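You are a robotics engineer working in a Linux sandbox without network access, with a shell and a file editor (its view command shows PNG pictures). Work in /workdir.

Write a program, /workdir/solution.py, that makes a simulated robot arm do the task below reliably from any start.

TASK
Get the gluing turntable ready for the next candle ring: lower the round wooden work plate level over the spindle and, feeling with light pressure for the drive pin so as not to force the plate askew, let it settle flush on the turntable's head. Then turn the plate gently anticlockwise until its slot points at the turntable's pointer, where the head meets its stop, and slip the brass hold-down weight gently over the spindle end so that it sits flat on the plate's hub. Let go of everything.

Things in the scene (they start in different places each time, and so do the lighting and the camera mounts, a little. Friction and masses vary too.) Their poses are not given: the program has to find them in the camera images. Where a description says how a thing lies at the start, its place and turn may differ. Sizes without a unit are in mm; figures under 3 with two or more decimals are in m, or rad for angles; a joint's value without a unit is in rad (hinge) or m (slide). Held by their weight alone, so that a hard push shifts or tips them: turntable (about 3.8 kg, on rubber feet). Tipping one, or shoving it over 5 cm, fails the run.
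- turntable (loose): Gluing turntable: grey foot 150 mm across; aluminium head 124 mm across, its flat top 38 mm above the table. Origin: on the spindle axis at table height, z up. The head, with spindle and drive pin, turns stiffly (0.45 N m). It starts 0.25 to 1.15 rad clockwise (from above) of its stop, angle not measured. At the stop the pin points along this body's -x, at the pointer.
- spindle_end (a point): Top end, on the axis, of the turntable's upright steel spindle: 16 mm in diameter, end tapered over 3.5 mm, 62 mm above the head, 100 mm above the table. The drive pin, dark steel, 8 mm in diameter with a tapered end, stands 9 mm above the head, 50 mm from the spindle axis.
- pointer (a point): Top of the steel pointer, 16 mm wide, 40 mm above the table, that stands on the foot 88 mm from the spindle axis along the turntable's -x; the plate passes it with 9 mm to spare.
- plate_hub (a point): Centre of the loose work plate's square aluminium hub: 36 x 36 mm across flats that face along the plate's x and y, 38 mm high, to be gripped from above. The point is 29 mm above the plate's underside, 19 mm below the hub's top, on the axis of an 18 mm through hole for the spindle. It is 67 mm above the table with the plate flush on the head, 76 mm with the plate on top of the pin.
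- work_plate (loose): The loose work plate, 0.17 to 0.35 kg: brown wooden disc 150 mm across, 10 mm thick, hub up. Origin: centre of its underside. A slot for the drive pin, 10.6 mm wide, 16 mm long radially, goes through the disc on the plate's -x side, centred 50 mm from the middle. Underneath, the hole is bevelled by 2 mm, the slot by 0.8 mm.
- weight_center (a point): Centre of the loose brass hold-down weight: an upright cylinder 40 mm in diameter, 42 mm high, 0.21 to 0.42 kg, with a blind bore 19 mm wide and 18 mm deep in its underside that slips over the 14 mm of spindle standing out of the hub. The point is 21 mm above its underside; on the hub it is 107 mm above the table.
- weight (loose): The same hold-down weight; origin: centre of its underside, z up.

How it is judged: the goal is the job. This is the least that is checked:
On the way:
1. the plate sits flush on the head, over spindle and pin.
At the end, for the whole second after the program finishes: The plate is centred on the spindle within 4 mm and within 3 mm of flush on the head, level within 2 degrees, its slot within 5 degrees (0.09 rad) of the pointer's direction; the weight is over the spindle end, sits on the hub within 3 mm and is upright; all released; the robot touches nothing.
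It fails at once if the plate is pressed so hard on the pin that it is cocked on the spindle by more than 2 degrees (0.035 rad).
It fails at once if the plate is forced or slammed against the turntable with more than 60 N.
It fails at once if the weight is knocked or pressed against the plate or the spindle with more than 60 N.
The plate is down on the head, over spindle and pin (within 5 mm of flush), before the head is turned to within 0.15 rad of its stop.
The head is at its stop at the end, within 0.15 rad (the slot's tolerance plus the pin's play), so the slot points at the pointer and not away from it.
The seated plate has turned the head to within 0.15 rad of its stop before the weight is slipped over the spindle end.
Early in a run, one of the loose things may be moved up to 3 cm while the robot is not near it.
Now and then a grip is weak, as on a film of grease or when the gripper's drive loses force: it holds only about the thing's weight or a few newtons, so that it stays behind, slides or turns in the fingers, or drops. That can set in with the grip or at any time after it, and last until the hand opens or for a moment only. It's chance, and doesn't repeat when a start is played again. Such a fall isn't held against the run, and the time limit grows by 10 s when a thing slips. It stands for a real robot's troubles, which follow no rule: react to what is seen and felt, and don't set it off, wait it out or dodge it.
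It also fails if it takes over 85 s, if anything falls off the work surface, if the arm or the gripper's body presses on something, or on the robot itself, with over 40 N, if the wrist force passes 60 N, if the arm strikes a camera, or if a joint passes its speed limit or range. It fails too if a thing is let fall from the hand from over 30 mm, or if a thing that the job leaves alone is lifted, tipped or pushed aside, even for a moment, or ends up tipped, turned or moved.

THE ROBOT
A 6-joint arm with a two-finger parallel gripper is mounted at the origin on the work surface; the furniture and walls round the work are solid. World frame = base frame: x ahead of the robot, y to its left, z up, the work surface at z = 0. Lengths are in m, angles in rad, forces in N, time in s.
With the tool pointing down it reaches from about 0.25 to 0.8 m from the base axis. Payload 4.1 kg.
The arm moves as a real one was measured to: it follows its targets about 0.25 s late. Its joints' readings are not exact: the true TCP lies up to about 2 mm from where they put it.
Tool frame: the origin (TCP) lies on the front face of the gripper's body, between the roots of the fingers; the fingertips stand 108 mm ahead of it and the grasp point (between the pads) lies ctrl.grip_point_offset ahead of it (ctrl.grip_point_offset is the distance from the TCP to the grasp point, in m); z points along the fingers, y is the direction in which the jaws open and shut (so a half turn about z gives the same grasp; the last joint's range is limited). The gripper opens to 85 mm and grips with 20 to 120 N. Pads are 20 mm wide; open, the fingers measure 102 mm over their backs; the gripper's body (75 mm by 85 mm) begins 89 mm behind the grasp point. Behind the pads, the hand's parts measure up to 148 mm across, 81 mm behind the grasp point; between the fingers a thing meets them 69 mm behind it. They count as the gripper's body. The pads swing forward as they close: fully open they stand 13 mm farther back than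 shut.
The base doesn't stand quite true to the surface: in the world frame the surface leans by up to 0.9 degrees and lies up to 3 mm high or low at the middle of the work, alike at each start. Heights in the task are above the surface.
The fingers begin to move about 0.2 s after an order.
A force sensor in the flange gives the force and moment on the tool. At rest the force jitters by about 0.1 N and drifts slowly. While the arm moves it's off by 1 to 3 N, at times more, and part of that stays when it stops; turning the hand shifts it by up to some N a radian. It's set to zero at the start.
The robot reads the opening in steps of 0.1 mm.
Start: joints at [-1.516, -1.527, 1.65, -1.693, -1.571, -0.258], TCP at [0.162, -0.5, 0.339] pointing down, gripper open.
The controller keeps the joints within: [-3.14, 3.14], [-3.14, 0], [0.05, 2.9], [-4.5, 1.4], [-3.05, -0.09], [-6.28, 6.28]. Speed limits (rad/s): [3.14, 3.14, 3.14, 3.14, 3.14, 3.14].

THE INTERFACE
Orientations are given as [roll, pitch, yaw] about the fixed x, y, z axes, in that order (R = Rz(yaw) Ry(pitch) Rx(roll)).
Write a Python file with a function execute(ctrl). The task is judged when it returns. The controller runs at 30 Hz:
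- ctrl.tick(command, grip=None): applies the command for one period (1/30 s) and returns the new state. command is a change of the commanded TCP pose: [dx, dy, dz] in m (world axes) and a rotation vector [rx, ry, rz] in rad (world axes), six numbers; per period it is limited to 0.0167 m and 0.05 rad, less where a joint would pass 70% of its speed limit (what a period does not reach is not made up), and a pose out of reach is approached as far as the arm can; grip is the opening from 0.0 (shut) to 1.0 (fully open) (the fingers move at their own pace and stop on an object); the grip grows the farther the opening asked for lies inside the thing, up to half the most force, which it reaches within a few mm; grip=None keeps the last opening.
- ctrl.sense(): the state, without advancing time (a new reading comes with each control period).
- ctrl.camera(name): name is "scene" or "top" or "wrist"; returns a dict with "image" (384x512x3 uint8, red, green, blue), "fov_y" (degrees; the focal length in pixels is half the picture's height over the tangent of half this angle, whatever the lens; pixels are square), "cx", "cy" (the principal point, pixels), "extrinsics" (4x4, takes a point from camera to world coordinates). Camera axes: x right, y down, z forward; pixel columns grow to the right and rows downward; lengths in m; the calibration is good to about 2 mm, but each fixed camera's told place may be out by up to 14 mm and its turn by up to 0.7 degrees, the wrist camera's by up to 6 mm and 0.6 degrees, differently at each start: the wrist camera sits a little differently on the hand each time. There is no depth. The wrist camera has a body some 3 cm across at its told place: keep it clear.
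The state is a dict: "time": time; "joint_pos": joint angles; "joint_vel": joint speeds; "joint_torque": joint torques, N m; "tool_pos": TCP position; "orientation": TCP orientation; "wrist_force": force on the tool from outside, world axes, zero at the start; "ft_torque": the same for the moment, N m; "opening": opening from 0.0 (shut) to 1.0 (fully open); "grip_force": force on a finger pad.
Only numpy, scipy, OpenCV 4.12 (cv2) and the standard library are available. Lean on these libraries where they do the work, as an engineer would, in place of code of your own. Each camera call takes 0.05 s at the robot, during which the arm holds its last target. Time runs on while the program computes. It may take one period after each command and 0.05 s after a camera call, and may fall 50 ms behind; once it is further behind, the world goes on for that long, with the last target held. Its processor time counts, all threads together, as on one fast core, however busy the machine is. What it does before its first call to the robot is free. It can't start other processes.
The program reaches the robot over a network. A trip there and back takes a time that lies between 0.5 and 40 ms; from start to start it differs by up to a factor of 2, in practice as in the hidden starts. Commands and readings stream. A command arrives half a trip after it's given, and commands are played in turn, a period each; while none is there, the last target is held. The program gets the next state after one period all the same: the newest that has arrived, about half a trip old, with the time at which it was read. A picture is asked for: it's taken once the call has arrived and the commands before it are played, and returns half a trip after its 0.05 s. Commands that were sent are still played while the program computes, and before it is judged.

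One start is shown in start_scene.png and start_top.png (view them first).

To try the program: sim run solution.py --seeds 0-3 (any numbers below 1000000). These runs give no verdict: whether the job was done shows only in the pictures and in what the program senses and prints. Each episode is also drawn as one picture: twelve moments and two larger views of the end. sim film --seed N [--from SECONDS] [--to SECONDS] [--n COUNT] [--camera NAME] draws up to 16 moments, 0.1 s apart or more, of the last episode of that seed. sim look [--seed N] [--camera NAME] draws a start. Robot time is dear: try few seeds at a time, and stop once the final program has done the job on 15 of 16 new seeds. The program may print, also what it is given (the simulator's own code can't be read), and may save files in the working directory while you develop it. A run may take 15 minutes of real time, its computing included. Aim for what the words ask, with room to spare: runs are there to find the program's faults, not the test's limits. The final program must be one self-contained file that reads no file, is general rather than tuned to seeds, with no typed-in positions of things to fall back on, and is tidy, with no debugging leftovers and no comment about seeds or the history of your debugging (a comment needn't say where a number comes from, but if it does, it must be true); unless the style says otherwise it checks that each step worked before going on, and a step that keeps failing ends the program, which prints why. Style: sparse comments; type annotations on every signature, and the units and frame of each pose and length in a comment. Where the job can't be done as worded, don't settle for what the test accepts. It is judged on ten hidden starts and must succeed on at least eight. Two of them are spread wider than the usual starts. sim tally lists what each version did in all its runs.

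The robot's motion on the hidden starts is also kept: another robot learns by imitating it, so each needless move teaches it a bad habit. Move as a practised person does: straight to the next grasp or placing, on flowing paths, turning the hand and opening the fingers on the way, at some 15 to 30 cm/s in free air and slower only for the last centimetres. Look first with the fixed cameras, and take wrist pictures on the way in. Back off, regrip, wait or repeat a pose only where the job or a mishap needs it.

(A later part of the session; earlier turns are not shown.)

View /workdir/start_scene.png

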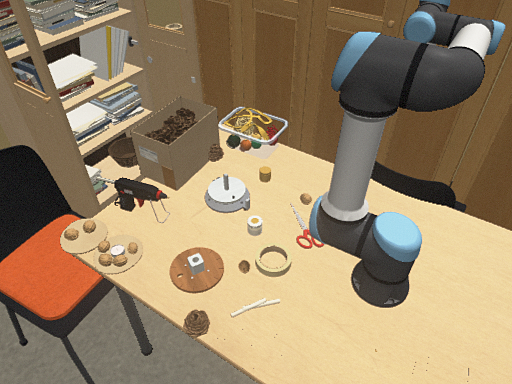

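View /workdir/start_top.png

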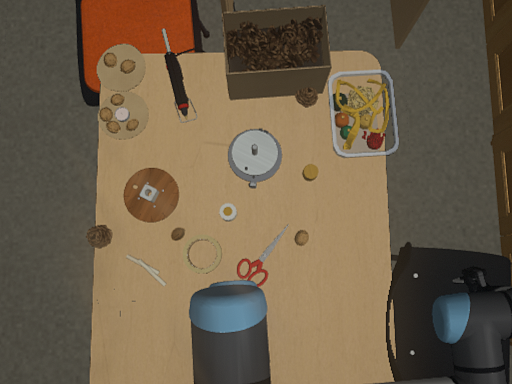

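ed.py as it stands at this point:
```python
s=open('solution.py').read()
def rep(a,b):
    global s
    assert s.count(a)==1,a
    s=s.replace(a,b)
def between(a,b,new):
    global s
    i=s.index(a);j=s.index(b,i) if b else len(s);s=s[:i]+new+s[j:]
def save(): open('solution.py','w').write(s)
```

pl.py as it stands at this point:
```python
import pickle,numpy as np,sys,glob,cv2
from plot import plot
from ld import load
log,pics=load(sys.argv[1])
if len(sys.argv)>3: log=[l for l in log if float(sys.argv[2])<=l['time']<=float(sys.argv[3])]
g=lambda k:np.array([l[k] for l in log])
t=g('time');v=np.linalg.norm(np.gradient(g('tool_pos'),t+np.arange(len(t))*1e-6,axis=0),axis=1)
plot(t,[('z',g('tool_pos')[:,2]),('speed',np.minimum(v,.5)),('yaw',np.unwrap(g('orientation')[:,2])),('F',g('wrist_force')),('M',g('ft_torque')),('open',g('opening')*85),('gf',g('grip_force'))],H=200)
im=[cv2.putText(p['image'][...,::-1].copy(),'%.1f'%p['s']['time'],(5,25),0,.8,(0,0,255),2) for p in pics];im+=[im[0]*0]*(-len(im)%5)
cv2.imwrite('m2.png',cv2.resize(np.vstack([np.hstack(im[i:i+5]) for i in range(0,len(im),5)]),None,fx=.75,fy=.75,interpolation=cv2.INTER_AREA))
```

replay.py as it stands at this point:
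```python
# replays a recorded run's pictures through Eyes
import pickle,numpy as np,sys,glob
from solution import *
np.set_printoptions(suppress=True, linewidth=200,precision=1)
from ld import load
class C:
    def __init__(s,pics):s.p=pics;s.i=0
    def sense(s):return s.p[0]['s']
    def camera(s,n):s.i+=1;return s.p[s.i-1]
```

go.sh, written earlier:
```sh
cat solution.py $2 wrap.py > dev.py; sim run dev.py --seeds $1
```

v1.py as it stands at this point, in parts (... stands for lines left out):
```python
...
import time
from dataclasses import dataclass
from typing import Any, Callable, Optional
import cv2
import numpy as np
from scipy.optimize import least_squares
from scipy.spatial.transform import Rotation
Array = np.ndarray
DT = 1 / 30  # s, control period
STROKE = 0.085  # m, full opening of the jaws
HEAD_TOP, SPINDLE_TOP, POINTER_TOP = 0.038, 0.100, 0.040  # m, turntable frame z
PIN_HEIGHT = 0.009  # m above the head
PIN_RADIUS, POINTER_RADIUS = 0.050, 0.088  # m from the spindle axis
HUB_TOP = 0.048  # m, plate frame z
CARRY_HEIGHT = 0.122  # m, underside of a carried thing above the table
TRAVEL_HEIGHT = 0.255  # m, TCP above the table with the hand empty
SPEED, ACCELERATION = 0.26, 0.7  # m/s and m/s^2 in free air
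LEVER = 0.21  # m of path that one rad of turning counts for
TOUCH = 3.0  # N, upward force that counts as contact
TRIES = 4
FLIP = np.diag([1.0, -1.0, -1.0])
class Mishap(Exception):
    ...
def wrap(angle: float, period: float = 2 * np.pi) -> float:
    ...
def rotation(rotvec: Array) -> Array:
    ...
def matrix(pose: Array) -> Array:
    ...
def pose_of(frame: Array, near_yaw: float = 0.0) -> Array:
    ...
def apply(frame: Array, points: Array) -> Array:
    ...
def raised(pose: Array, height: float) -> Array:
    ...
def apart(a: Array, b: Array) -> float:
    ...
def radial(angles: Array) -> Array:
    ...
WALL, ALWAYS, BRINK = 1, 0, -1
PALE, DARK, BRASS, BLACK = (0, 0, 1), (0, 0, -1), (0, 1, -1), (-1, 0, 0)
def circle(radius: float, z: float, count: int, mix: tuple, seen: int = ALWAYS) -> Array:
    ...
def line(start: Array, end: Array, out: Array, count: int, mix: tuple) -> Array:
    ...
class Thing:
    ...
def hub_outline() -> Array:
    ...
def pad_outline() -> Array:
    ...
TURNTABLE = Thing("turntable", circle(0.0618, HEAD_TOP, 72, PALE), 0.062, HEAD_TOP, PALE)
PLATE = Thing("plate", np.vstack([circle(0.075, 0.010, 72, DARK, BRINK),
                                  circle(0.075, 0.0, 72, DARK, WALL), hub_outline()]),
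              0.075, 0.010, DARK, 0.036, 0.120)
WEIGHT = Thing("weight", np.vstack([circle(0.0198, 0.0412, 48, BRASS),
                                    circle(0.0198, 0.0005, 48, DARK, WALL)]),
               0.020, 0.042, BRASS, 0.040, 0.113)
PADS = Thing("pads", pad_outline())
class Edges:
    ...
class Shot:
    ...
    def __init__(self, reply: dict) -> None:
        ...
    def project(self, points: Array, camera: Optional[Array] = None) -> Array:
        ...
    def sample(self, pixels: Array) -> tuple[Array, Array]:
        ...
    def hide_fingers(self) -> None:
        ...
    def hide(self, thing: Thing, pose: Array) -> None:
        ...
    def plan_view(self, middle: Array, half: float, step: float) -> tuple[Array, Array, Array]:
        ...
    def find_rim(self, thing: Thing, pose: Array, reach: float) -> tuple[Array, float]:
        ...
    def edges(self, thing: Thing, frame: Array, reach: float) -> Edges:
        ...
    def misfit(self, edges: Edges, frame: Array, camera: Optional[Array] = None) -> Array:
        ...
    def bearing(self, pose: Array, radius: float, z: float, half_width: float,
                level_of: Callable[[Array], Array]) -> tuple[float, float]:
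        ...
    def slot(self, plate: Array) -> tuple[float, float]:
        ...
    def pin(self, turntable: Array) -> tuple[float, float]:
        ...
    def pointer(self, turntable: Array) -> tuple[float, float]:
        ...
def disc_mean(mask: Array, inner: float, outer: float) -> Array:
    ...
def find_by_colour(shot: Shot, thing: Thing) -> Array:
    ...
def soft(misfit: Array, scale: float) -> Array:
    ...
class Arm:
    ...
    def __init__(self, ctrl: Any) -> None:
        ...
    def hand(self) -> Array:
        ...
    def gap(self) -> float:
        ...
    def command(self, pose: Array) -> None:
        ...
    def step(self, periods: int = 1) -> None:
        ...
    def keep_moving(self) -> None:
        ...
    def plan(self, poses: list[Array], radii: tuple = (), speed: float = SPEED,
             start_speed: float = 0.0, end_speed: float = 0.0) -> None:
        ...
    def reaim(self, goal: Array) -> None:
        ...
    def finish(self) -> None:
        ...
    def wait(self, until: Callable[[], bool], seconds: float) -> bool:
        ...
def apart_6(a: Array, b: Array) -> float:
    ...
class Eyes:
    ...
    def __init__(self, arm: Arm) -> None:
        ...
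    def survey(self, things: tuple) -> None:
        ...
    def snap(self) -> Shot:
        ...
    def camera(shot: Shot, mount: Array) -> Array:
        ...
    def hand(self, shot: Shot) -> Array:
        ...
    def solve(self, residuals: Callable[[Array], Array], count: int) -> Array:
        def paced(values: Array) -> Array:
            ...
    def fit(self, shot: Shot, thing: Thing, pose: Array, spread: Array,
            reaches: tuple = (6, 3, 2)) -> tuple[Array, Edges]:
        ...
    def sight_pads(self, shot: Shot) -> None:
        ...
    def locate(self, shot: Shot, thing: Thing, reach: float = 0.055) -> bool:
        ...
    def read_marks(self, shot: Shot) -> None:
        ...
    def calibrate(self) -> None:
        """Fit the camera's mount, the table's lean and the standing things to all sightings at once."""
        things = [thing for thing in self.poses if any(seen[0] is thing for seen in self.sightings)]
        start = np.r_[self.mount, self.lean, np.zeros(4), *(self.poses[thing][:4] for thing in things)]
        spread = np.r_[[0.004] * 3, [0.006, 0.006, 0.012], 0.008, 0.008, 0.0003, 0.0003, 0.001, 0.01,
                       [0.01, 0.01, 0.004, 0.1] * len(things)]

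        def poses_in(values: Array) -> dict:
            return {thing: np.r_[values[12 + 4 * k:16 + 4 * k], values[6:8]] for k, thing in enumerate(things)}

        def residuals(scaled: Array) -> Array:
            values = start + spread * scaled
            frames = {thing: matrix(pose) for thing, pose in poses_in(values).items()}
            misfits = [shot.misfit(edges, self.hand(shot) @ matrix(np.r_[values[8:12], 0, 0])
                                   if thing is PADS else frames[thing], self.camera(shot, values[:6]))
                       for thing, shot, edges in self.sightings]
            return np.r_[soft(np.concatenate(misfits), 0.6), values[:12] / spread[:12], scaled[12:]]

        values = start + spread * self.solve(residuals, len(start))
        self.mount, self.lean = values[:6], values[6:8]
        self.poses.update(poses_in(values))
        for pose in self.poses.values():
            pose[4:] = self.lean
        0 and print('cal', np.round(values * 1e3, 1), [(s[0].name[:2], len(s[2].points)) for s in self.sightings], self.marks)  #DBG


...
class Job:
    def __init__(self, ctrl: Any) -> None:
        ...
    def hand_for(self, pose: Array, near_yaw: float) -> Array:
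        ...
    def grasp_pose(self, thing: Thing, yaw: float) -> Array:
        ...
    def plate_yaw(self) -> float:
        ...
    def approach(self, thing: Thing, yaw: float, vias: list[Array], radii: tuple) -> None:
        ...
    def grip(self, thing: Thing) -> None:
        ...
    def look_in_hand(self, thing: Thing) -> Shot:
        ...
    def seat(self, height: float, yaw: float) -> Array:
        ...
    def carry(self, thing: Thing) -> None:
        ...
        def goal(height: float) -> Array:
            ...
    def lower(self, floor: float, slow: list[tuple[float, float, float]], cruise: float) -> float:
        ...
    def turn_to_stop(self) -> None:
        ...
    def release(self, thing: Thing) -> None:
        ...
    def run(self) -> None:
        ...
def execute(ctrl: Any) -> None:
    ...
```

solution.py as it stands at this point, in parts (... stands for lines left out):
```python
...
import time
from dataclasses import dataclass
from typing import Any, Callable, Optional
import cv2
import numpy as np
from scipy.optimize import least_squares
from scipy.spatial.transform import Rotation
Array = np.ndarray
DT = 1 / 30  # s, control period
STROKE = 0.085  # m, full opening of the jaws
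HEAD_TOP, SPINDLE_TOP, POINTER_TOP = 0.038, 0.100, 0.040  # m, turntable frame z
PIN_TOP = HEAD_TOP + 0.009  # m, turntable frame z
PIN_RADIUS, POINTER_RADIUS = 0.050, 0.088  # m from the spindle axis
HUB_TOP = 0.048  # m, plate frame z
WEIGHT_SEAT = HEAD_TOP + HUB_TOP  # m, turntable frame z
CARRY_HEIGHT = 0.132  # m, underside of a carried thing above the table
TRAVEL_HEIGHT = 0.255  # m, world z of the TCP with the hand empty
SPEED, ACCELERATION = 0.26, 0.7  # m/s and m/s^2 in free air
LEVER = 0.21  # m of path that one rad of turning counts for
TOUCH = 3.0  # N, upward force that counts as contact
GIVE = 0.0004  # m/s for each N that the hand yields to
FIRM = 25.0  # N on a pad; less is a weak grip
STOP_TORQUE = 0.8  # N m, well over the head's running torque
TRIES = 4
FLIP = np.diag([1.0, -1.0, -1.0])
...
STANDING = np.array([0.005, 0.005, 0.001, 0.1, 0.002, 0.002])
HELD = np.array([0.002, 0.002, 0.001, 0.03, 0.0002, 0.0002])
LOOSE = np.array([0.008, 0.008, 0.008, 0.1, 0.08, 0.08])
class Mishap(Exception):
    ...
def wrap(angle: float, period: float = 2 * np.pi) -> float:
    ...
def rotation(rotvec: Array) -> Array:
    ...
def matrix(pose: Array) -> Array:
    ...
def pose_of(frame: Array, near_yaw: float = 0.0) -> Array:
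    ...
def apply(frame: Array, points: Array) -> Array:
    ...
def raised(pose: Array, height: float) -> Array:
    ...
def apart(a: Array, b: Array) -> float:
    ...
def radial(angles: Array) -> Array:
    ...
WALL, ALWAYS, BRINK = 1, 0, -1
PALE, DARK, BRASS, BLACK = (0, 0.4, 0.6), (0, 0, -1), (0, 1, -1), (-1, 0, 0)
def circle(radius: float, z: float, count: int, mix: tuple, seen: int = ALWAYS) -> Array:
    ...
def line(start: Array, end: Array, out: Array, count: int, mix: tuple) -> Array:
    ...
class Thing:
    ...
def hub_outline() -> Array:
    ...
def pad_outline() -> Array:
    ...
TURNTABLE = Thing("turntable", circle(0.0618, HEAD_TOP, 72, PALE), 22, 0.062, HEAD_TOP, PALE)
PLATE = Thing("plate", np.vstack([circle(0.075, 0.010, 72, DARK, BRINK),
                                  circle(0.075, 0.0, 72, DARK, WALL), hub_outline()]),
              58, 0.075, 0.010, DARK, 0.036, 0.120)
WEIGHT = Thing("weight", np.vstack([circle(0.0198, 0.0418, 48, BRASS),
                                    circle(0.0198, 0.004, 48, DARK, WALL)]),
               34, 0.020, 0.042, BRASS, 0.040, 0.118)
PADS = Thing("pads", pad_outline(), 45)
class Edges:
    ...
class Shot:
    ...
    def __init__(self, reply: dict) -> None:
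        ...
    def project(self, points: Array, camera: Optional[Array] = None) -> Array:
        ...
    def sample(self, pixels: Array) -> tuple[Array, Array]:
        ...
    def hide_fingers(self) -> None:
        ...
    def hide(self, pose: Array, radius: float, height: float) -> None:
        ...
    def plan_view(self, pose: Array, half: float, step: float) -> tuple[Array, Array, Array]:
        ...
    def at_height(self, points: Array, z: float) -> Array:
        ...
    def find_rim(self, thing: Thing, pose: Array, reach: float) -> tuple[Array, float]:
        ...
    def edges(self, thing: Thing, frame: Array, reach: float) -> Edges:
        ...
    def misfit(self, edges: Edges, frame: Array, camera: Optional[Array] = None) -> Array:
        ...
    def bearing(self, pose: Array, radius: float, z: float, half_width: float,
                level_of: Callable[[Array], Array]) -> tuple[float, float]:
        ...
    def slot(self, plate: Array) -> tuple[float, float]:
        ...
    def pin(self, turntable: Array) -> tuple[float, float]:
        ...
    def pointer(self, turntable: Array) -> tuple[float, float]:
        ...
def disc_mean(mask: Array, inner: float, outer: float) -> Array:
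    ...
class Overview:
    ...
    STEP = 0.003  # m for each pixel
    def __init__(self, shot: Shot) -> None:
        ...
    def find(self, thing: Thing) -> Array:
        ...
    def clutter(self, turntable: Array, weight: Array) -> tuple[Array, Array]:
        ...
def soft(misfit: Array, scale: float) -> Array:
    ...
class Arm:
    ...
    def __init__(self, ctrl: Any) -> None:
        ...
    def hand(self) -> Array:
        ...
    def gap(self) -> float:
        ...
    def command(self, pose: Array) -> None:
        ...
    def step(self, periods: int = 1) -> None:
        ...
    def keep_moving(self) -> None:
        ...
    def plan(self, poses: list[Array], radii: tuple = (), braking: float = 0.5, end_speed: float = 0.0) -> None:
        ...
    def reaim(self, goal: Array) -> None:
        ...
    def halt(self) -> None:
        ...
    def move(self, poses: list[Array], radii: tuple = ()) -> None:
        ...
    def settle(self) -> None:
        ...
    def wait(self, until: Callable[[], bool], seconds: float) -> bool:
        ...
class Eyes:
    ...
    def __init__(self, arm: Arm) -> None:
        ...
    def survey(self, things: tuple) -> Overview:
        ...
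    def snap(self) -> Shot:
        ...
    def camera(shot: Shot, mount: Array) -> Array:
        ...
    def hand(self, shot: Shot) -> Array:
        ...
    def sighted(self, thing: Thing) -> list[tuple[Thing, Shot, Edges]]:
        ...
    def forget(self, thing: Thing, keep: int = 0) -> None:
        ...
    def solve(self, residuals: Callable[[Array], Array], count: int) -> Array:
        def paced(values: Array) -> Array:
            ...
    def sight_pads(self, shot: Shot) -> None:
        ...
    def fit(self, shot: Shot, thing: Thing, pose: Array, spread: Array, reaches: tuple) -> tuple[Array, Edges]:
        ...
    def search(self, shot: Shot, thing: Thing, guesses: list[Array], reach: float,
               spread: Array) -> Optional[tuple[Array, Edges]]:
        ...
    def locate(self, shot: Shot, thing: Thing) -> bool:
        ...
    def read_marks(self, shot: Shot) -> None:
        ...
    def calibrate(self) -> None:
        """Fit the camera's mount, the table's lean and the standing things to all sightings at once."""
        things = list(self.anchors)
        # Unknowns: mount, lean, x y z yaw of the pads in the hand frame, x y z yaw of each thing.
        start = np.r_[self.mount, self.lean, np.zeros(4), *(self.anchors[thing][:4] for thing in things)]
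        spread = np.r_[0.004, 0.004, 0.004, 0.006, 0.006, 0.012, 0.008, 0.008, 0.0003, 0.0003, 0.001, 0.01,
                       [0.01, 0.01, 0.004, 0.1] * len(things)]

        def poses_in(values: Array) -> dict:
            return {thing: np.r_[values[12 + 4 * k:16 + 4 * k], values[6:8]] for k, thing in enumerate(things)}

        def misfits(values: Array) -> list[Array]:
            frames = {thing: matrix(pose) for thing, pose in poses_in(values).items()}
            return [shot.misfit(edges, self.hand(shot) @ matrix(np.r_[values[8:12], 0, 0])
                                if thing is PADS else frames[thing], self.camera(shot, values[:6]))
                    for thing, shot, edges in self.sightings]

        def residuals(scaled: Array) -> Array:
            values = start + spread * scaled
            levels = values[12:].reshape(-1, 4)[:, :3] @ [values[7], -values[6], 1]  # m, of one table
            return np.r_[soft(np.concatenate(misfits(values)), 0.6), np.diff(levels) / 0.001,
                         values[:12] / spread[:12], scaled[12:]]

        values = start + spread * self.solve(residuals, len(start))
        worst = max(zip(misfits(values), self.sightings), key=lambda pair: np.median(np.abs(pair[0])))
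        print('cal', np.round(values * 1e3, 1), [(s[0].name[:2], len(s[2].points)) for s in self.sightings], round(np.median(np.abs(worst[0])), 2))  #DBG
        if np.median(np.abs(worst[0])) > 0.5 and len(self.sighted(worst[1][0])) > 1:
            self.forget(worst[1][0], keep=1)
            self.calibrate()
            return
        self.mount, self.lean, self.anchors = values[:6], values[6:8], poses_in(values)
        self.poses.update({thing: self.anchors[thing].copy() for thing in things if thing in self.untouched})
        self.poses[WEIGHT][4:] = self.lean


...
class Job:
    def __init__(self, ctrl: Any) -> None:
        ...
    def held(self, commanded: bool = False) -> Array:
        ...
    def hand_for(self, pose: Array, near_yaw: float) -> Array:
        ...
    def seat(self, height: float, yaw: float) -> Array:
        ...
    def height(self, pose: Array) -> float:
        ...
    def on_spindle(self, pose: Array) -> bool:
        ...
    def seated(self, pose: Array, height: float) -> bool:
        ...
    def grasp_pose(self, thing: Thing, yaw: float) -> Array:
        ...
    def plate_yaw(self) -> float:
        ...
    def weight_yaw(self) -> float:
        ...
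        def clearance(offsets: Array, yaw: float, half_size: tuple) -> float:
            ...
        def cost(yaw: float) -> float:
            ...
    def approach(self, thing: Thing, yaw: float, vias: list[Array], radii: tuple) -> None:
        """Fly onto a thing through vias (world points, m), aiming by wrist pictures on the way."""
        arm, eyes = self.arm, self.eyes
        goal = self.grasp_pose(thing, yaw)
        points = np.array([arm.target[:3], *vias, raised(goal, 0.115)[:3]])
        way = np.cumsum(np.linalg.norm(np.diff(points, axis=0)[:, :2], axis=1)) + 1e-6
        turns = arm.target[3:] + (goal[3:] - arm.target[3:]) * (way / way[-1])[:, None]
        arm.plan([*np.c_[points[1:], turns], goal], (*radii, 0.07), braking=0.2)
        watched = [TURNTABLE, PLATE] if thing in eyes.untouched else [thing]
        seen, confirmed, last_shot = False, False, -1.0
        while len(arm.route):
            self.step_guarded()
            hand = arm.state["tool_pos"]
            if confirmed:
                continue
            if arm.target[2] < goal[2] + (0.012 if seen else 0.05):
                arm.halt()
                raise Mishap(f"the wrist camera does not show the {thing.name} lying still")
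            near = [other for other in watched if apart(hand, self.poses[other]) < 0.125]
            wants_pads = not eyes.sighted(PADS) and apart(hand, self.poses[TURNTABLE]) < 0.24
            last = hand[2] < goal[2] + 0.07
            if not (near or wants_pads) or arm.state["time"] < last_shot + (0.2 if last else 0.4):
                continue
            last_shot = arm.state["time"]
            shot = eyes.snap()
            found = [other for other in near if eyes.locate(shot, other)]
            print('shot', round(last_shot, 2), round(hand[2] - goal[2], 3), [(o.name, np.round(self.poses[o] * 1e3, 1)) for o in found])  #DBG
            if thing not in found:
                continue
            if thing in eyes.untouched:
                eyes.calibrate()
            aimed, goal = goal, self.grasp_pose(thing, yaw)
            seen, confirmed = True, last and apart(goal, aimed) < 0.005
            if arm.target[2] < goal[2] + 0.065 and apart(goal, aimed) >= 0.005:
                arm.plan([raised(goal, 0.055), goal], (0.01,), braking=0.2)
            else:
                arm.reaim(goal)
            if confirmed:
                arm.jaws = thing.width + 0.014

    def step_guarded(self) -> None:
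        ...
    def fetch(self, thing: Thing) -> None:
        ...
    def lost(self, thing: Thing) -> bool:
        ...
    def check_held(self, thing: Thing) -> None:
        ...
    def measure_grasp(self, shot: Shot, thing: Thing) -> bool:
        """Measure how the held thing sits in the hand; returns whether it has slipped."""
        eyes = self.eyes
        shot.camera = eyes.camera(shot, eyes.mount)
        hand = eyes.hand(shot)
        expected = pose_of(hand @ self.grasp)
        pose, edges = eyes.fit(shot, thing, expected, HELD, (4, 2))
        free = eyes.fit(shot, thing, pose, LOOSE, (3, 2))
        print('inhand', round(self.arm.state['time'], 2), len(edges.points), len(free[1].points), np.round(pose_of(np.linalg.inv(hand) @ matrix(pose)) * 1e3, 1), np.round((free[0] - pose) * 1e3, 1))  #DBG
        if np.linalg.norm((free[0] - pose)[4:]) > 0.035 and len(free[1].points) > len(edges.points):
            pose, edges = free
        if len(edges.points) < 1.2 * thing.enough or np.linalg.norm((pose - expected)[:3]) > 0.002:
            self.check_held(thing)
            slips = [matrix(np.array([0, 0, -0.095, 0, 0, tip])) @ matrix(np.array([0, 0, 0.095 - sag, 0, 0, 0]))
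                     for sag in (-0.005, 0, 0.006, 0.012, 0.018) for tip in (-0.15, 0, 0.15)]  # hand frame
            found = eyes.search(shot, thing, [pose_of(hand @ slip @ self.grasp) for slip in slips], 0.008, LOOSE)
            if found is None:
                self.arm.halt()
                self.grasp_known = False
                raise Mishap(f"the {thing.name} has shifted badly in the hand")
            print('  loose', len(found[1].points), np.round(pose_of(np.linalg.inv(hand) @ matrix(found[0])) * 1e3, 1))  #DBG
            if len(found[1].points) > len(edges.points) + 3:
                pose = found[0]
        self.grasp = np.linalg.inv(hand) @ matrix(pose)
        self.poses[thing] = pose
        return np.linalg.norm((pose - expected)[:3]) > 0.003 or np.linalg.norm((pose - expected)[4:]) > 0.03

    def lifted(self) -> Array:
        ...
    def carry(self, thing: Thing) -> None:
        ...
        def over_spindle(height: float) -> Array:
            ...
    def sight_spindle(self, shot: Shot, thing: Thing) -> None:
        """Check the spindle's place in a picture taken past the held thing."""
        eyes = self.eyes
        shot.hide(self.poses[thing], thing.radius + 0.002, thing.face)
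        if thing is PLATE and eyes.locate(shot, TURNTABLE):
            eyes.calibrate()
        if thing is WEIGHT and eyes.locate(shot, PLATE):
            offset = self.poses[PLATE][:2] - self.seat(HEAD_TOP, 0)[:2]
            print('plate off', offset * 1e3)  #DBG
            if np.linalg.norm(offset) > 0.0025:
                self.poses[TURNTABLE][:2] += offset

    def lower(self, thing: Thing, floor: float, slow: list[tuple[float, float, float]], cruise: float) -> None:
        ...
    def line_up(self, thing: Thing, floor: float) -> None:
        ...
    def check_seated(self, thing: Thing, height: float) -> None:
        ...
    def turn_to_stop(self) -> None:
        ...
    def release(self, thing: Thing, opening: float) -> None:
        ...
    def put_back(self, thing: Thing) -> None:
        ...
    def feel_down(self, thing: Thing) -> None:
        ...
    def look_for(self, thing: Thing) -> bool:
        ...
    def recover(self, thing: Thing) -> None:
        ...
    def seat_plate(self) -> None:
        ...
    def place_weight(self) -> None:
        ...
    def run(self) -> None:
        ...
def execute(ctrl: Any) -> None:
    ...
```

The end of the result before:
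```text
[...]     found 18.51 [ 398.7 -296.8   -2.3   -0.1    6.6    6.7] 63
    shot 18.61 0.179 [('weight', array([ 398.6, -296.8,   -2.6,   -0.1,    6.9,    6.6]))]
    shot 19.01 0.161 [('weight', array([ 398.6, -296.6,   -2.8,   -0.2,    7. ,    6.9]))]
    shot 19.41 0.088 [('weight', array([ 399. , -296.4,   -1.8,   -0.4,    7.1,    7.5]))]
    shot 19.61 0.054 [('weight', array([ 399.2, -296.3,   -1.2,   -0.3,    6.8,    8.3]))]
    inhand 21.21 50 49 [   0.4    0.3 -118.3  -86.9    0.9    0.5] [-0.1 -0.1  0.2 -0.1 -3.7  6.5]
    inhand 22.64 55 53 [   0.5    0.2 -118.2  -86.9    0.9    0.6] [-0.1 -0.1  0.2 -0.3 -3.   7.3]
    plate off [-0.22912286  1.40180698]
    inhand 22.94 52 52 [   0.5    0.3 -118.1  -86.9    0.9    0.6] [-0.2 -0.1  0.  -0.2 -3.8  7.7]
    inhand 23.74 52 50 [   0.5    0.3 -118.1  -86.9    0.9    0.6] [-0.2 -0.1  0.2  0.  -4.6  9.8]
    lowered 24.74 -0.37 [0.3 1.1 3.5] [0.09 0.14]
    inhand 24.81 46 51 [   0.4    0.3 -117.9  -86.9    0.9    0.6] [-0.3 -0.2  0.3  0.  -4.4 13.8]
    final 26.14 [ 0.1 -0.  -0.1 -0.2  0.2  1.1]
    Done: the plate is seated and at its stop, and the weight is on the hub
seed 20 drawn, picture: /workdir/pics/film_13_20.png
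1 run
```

```bash
cd /workdir; python3 - <<'E'
from ed import *
rep('''            if arm.target[2] < goal[2] + (0.012 if seen else 0.05):''','''            sinking = len(arm.route) < 2 or arm.route[1, 2] < arm.route[0, 2] and apart(arm.target, goal) < 0.04
            if sinking and arm.target[2] < goal[2] + (0.012 if seen else 0.05):''')
rep("last = hand[2] < goal[2] + 0.07","last = sinking and hand[2] < goal[2] + 0.07")
rep("if arm.target[2] < goal[2] + 0.065 and apart","if sinking and arm.target[2] < goal[2] + 0.065 and apart")
rep('''        if np.linalg.norm((free[0] - pose)[4:]) > 0.035 and len(free[1].points) > len(edges.points):''','''        gain = len(free[1].points) - len(edges.points)
        if gain > (0 if np.linalg.norm((free[0] - pose)[4:]) > 0.035 else 8):''')
rep("np.linalg.norm(offset) > 0.0025","np.linalg.norm(offset) > 0.003")
rep("        print('cal',","        0 and print('cal',")
rep("        print('inhand',","        0 and print('inhand',")
save()
E
cat > f1.py <<'E'

_seat=Job.seat; _carry=Job.carry
def carry(self, thing):
    _carry(self, thing)
    t=self.arm.target.copy()
    if thing is PLATE: t[3]-=0.10; t[0]+=.0025
    else: t[1]+=.003
    self.arm.move([t])
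Job.carry=carry
E
sh go.sh 8-8 f1.py; python3 pl.py 9
```

View /workdir/m.png

```text
seed 8: ran (31.11 s, 0.12 s of it while the program computed)
  peaks (forces smoothed over 0.04 s; joint_speed as a share of its limit): {'wrist_N': 13.71, 'joint_speed': 0.21}
  printed:
    runs/009_337.pkl
    {'turntable': array([544.,  35.,   0.,   0.]), 'plate': array([  473.,   241.,     0., -2746.]), 'weight': array([ 384., -316.,    0.,    0.])} {'pin': 3.0327722606573477, 'pointer': -2.898572256133135}
    shot 2.26 0.164 []
    shot 2.73 0.148 [('turntable', array([539.8,  45.7,  -0.1,  21.4,   0.2,   0.7]))]
    shot 3.13 0.135 [('turntable', array([540.6,  45.7,  -0.2,  36.9,   0.3,   1. ]))]
    shot 3.53 0.123 [('turntable', array([541.4,  46. ,  -0.5, -65.9,   0.3,   1. ])), ('plate', array([  487.3,   256.3,    -2. , -2741.7,    -0.6,     3.6]))]
    shot 3.93 0.088 [('plate', array([  488.6,   254.7,    -2.5, -2739.5,    -4. ,    10.5]))]
    shot 4.28 0.058 [('plate', array([  489.7,   253.5,    -2.4, -2740. ,   -10.7,     3.5]))]
    touch 8.65 94.5 [-4.   0.7  5.5]
    touch 11.72 44.8 [-2.8  2.4  5.9]
    touch 13.16 42.4 [-2.4 -0.2  3. ]
    touch 13.76 41.6 [-2.3 -0.4  3. ]
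    lowered 15.12 2.98 [-1.4 -0.2  2.9] [0.24 0.97]
    stop 15.86 -0.3251616046831316
    15.9 s: the plate stopped with its slot off the pointer; trying again
    found 16.53 [ 541.6   44.3   36.  3140.3  -12.4    9.5] 103
    stop 19.68 0.06457566182879537
    shot 21.85 0.12 [('weight', array([ 383.2, -308.6,   -0.4,   -0. ,  -12.9,    8.8]))]
    shot 22.25 0.101 [('weight', array([ 383.2, -308.2,   -0.9,   -0.2,  -11.3,    9.3]))]
    shot 22.48 0.069 [('weight', array([ 383.3, -307.5,   -1.2,   -0.3,   -9.6,    9.3]))]
      loose 51 [   0.2   -0.1 -122.6 1278.7   -0.3    0.4]
    lowered 28.37 -0.71 [ 0.1 -2.6  3.8] [-0.12  2.56]
    final 29.73 [ 0.3  1.1  0.1 -0.4  1.2  0.7]
    Done: the plate is seated and at its stop, and the weight is on the hub
seed 8 drawn, picture: /workdir/pics/film_14_8.png
1 run
```

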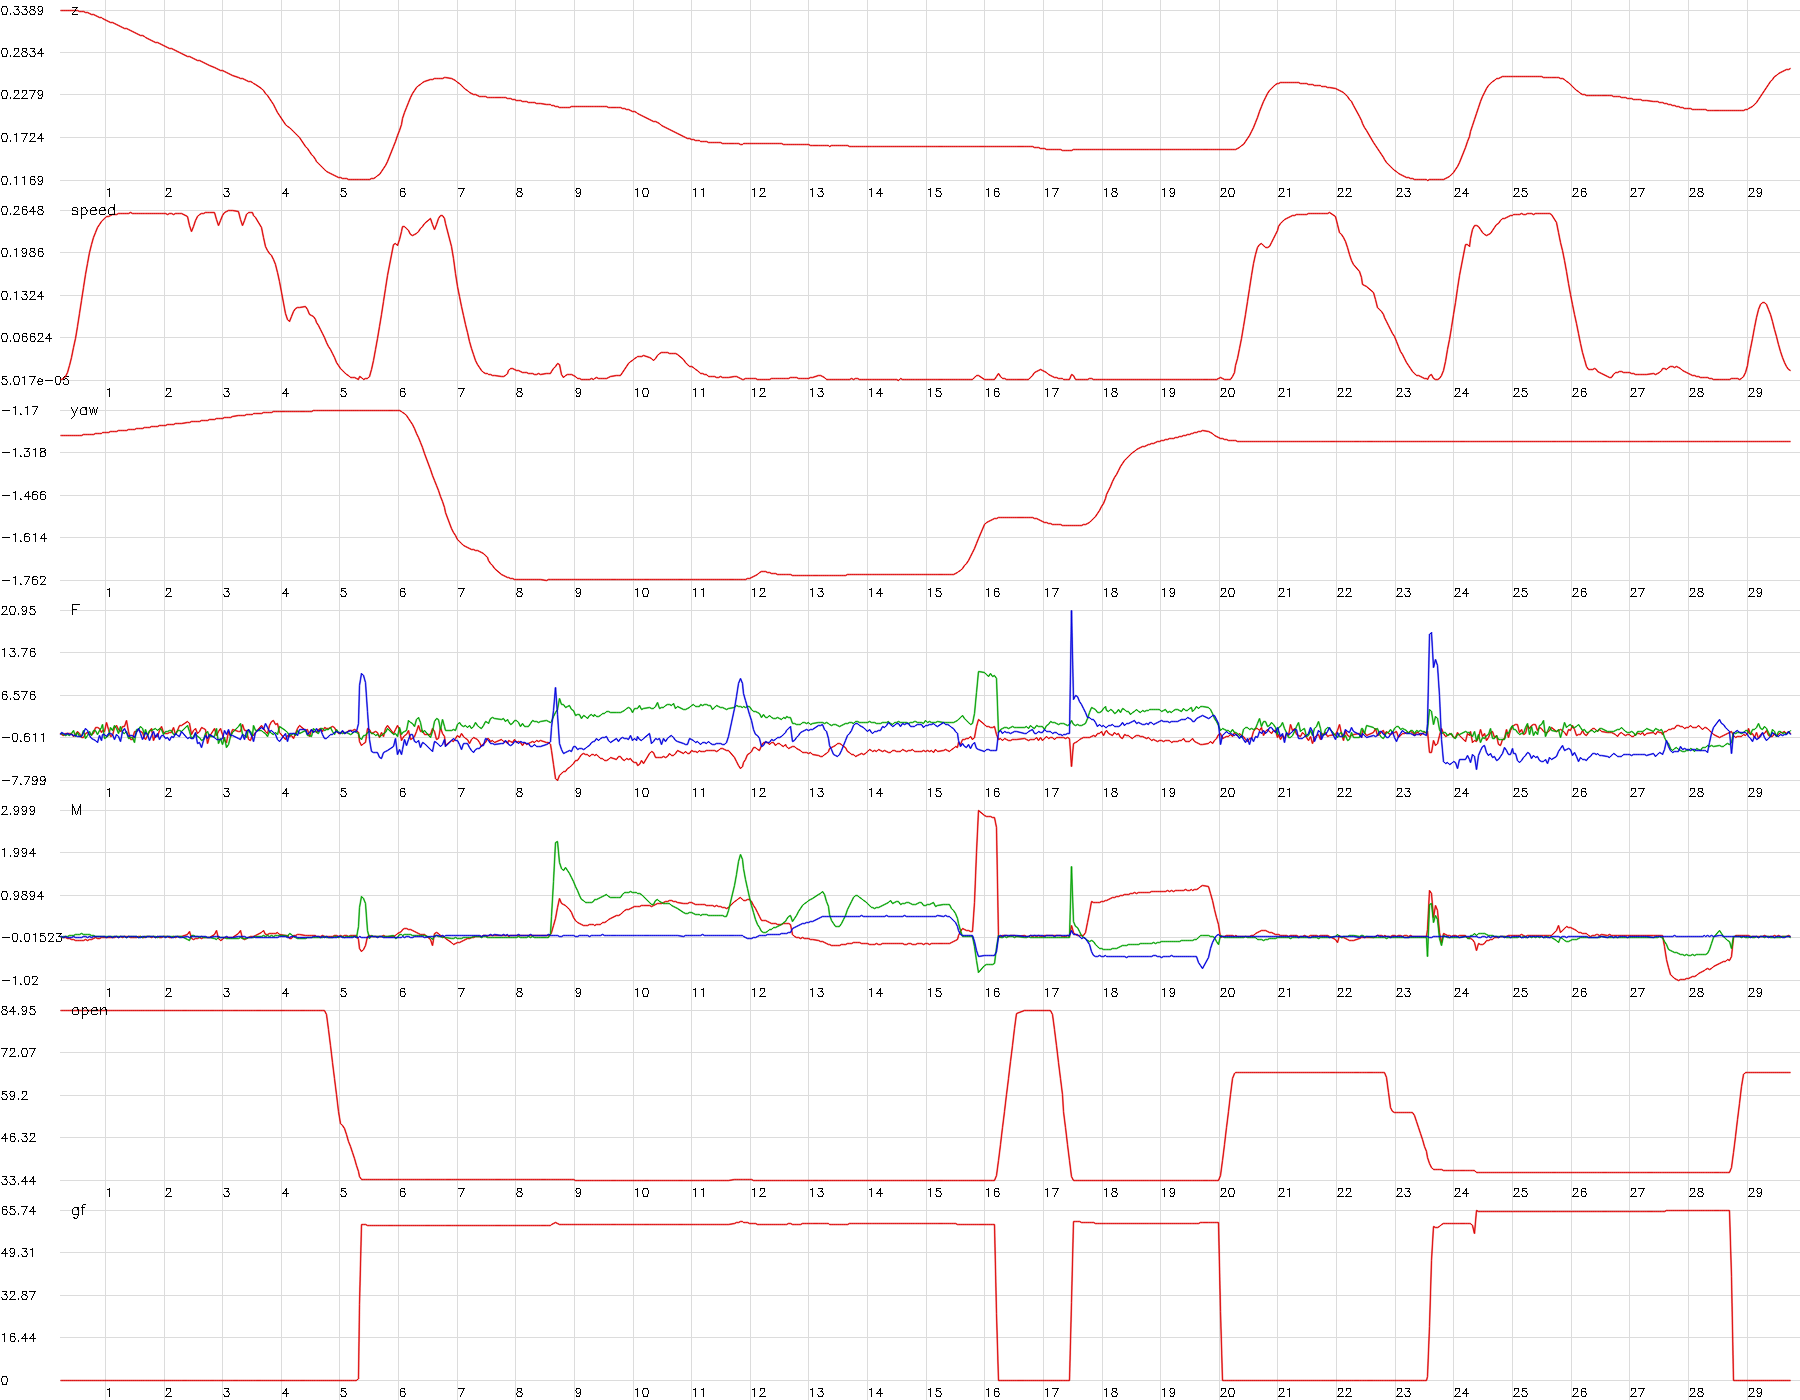

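```bash
cd /workdir; cat > t10.py <<'E'
from replay import *
import solution,copy
def prep(k):
    log,pics=load(k);c=C(pics);e=Eyes(Arm(c));e.survey((TURNTABLE,PLATE,WEIGHT));n=0
    while c.i<len(pics):
        p=pics[c.i];e.arm.state=p['s'];s=e.snap();h=e.hand(s)
        if p['s']['grip_force']>5:
            e.untouched.discard(PLATE);d=apart(h[:3,3],e.poses[TURNTABLE])
            if d<.03:break
            if d<.17:s.hide(pose_of(h@matrix(np.array([0,0,-.12,0,0,0]))),.078,.01);e.locate(s,TURNTABLE) and e.calibrate()
        else:
            for t in (TURNTABLE,PLATE):
                if apart(h[:3,3],e.poses[t])<.13 and e.locate(s,t) and t is PLATE:e.calibrate()
    return e
for k in (0,1,2,3,4,6,7,8,9):
    e=prep(k);out=[e.lean*1e3,e.mount[3:]*1e3];S=e.sightings;p0=e.poses[TURNTABLE][:3].copy()
    def sub(ed,g):return Edges(ed.points[g],ed.normals[g],ed.offsets[g])
    e.sightings=[(t,s,sub(ed,ed.points[:,2]<.045)) for t,s,ed in S];e.calibrate();e.calibrate();out+=['|',e.lean*1e3,e.mount[3:]*1e3,(e.poses[TURNTABLE][:3]-p0)*1e3]
    e.sightings=[(t,s,sub(ed,slice(None,None,3))) if t is not PADS else (t,s,ed) for t,s,ed in e.sightings];e.calibrate();e.calibrate();out+=['|',e.lean*1e3,e.mount[3:]*1e3,(e.poses[TURNTABLE][:3]-p0)*1e3]
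    print(k,*out)
E
OMP_NUM_THREADS=1 python3 t10.py
```

```text
0 [-3.4 12.4] [ 7.   1.2 14.2] | [-1.9 14. ] [ 4.9  1.1 14.1] [-0.1  0.1 -0.1] | [ 0.5 11.4] [ 4.   0.2 12.8] [0.3 0.2 0.1]
1 [-5.1 11.1] [ 6.6 -2.9  5.5] | [ 2.7 10.7] [ 2.6 -0.2  6.2] [-0.3  0.9  0. ] | [3.2 6.9] [ 1.5 -1.7  4.9] [-0.   0.9  0.1]
2 [-16.    2.2] [13.6 -0.2  5.8] | [-13.7  -1.4] [11.  -0.3  6.7] [-0.3  0.4  0.7] | [-7.7 -1.5] [ 8.1 -2.6  6.1] [-0.5  1.   0.1]
3 [-3.4  7.1] [ 5.6 -4.9  6.4] | [-4.5  6.1] [ 5.3 -3.8  6. ] [0.  0.  0.8] | [-3.3  3.6] [ 4.3 -3.1  6. ] [-0.   0.1  1.3]
4 [-3.5  8.6] [  8.  -10.1  12.9] | [-0.8  9.5] [ 7.9 -8.5 13. ] [-0.   0.2 -0.1] | [-0.3  8.2] [ 7.1 -7.6 12.4] [ 0.1  0.2 -0.2]
6 [-4.1 11.4] [ 7.8 -1.3 14.5] | [ 0.5 11.9] [ 4.8 -1.3 14.7] [-0.   0.3 -0. ] | [0.1 9.2] [ 2.9 -3.8 12.8] [0.3 0.3 1.4]
7 [-3.1  7.4] [ 7.6  2.5 12.2] | [1.2 2.4] [ 8.3  2.  11.8] [ 0.3  0.1 -0.1] | [1.3 1.2] [ 7.5  1.5 11.3] [ 0.3  0.3 -0.1]
8 [6.1 6.5] [ 4.8  2.  14.4] | [1.7 9.4] [ 6.1 -0.7 13.5] [-0.1  0.2 -0.1] | [1.  7.8] [ 6.1 -0.9 13.5] [0.1 0.1 0.1]
9 [-12.5   7.4] [14.5 -6.1  4.1] | [-9.4  5.8] [10.3 -8.   3.9] [0.1 0.7 0.8] | [-6.  5.] [ 8.5 -7.4  3.9] [0.  1.1 1.2]
```

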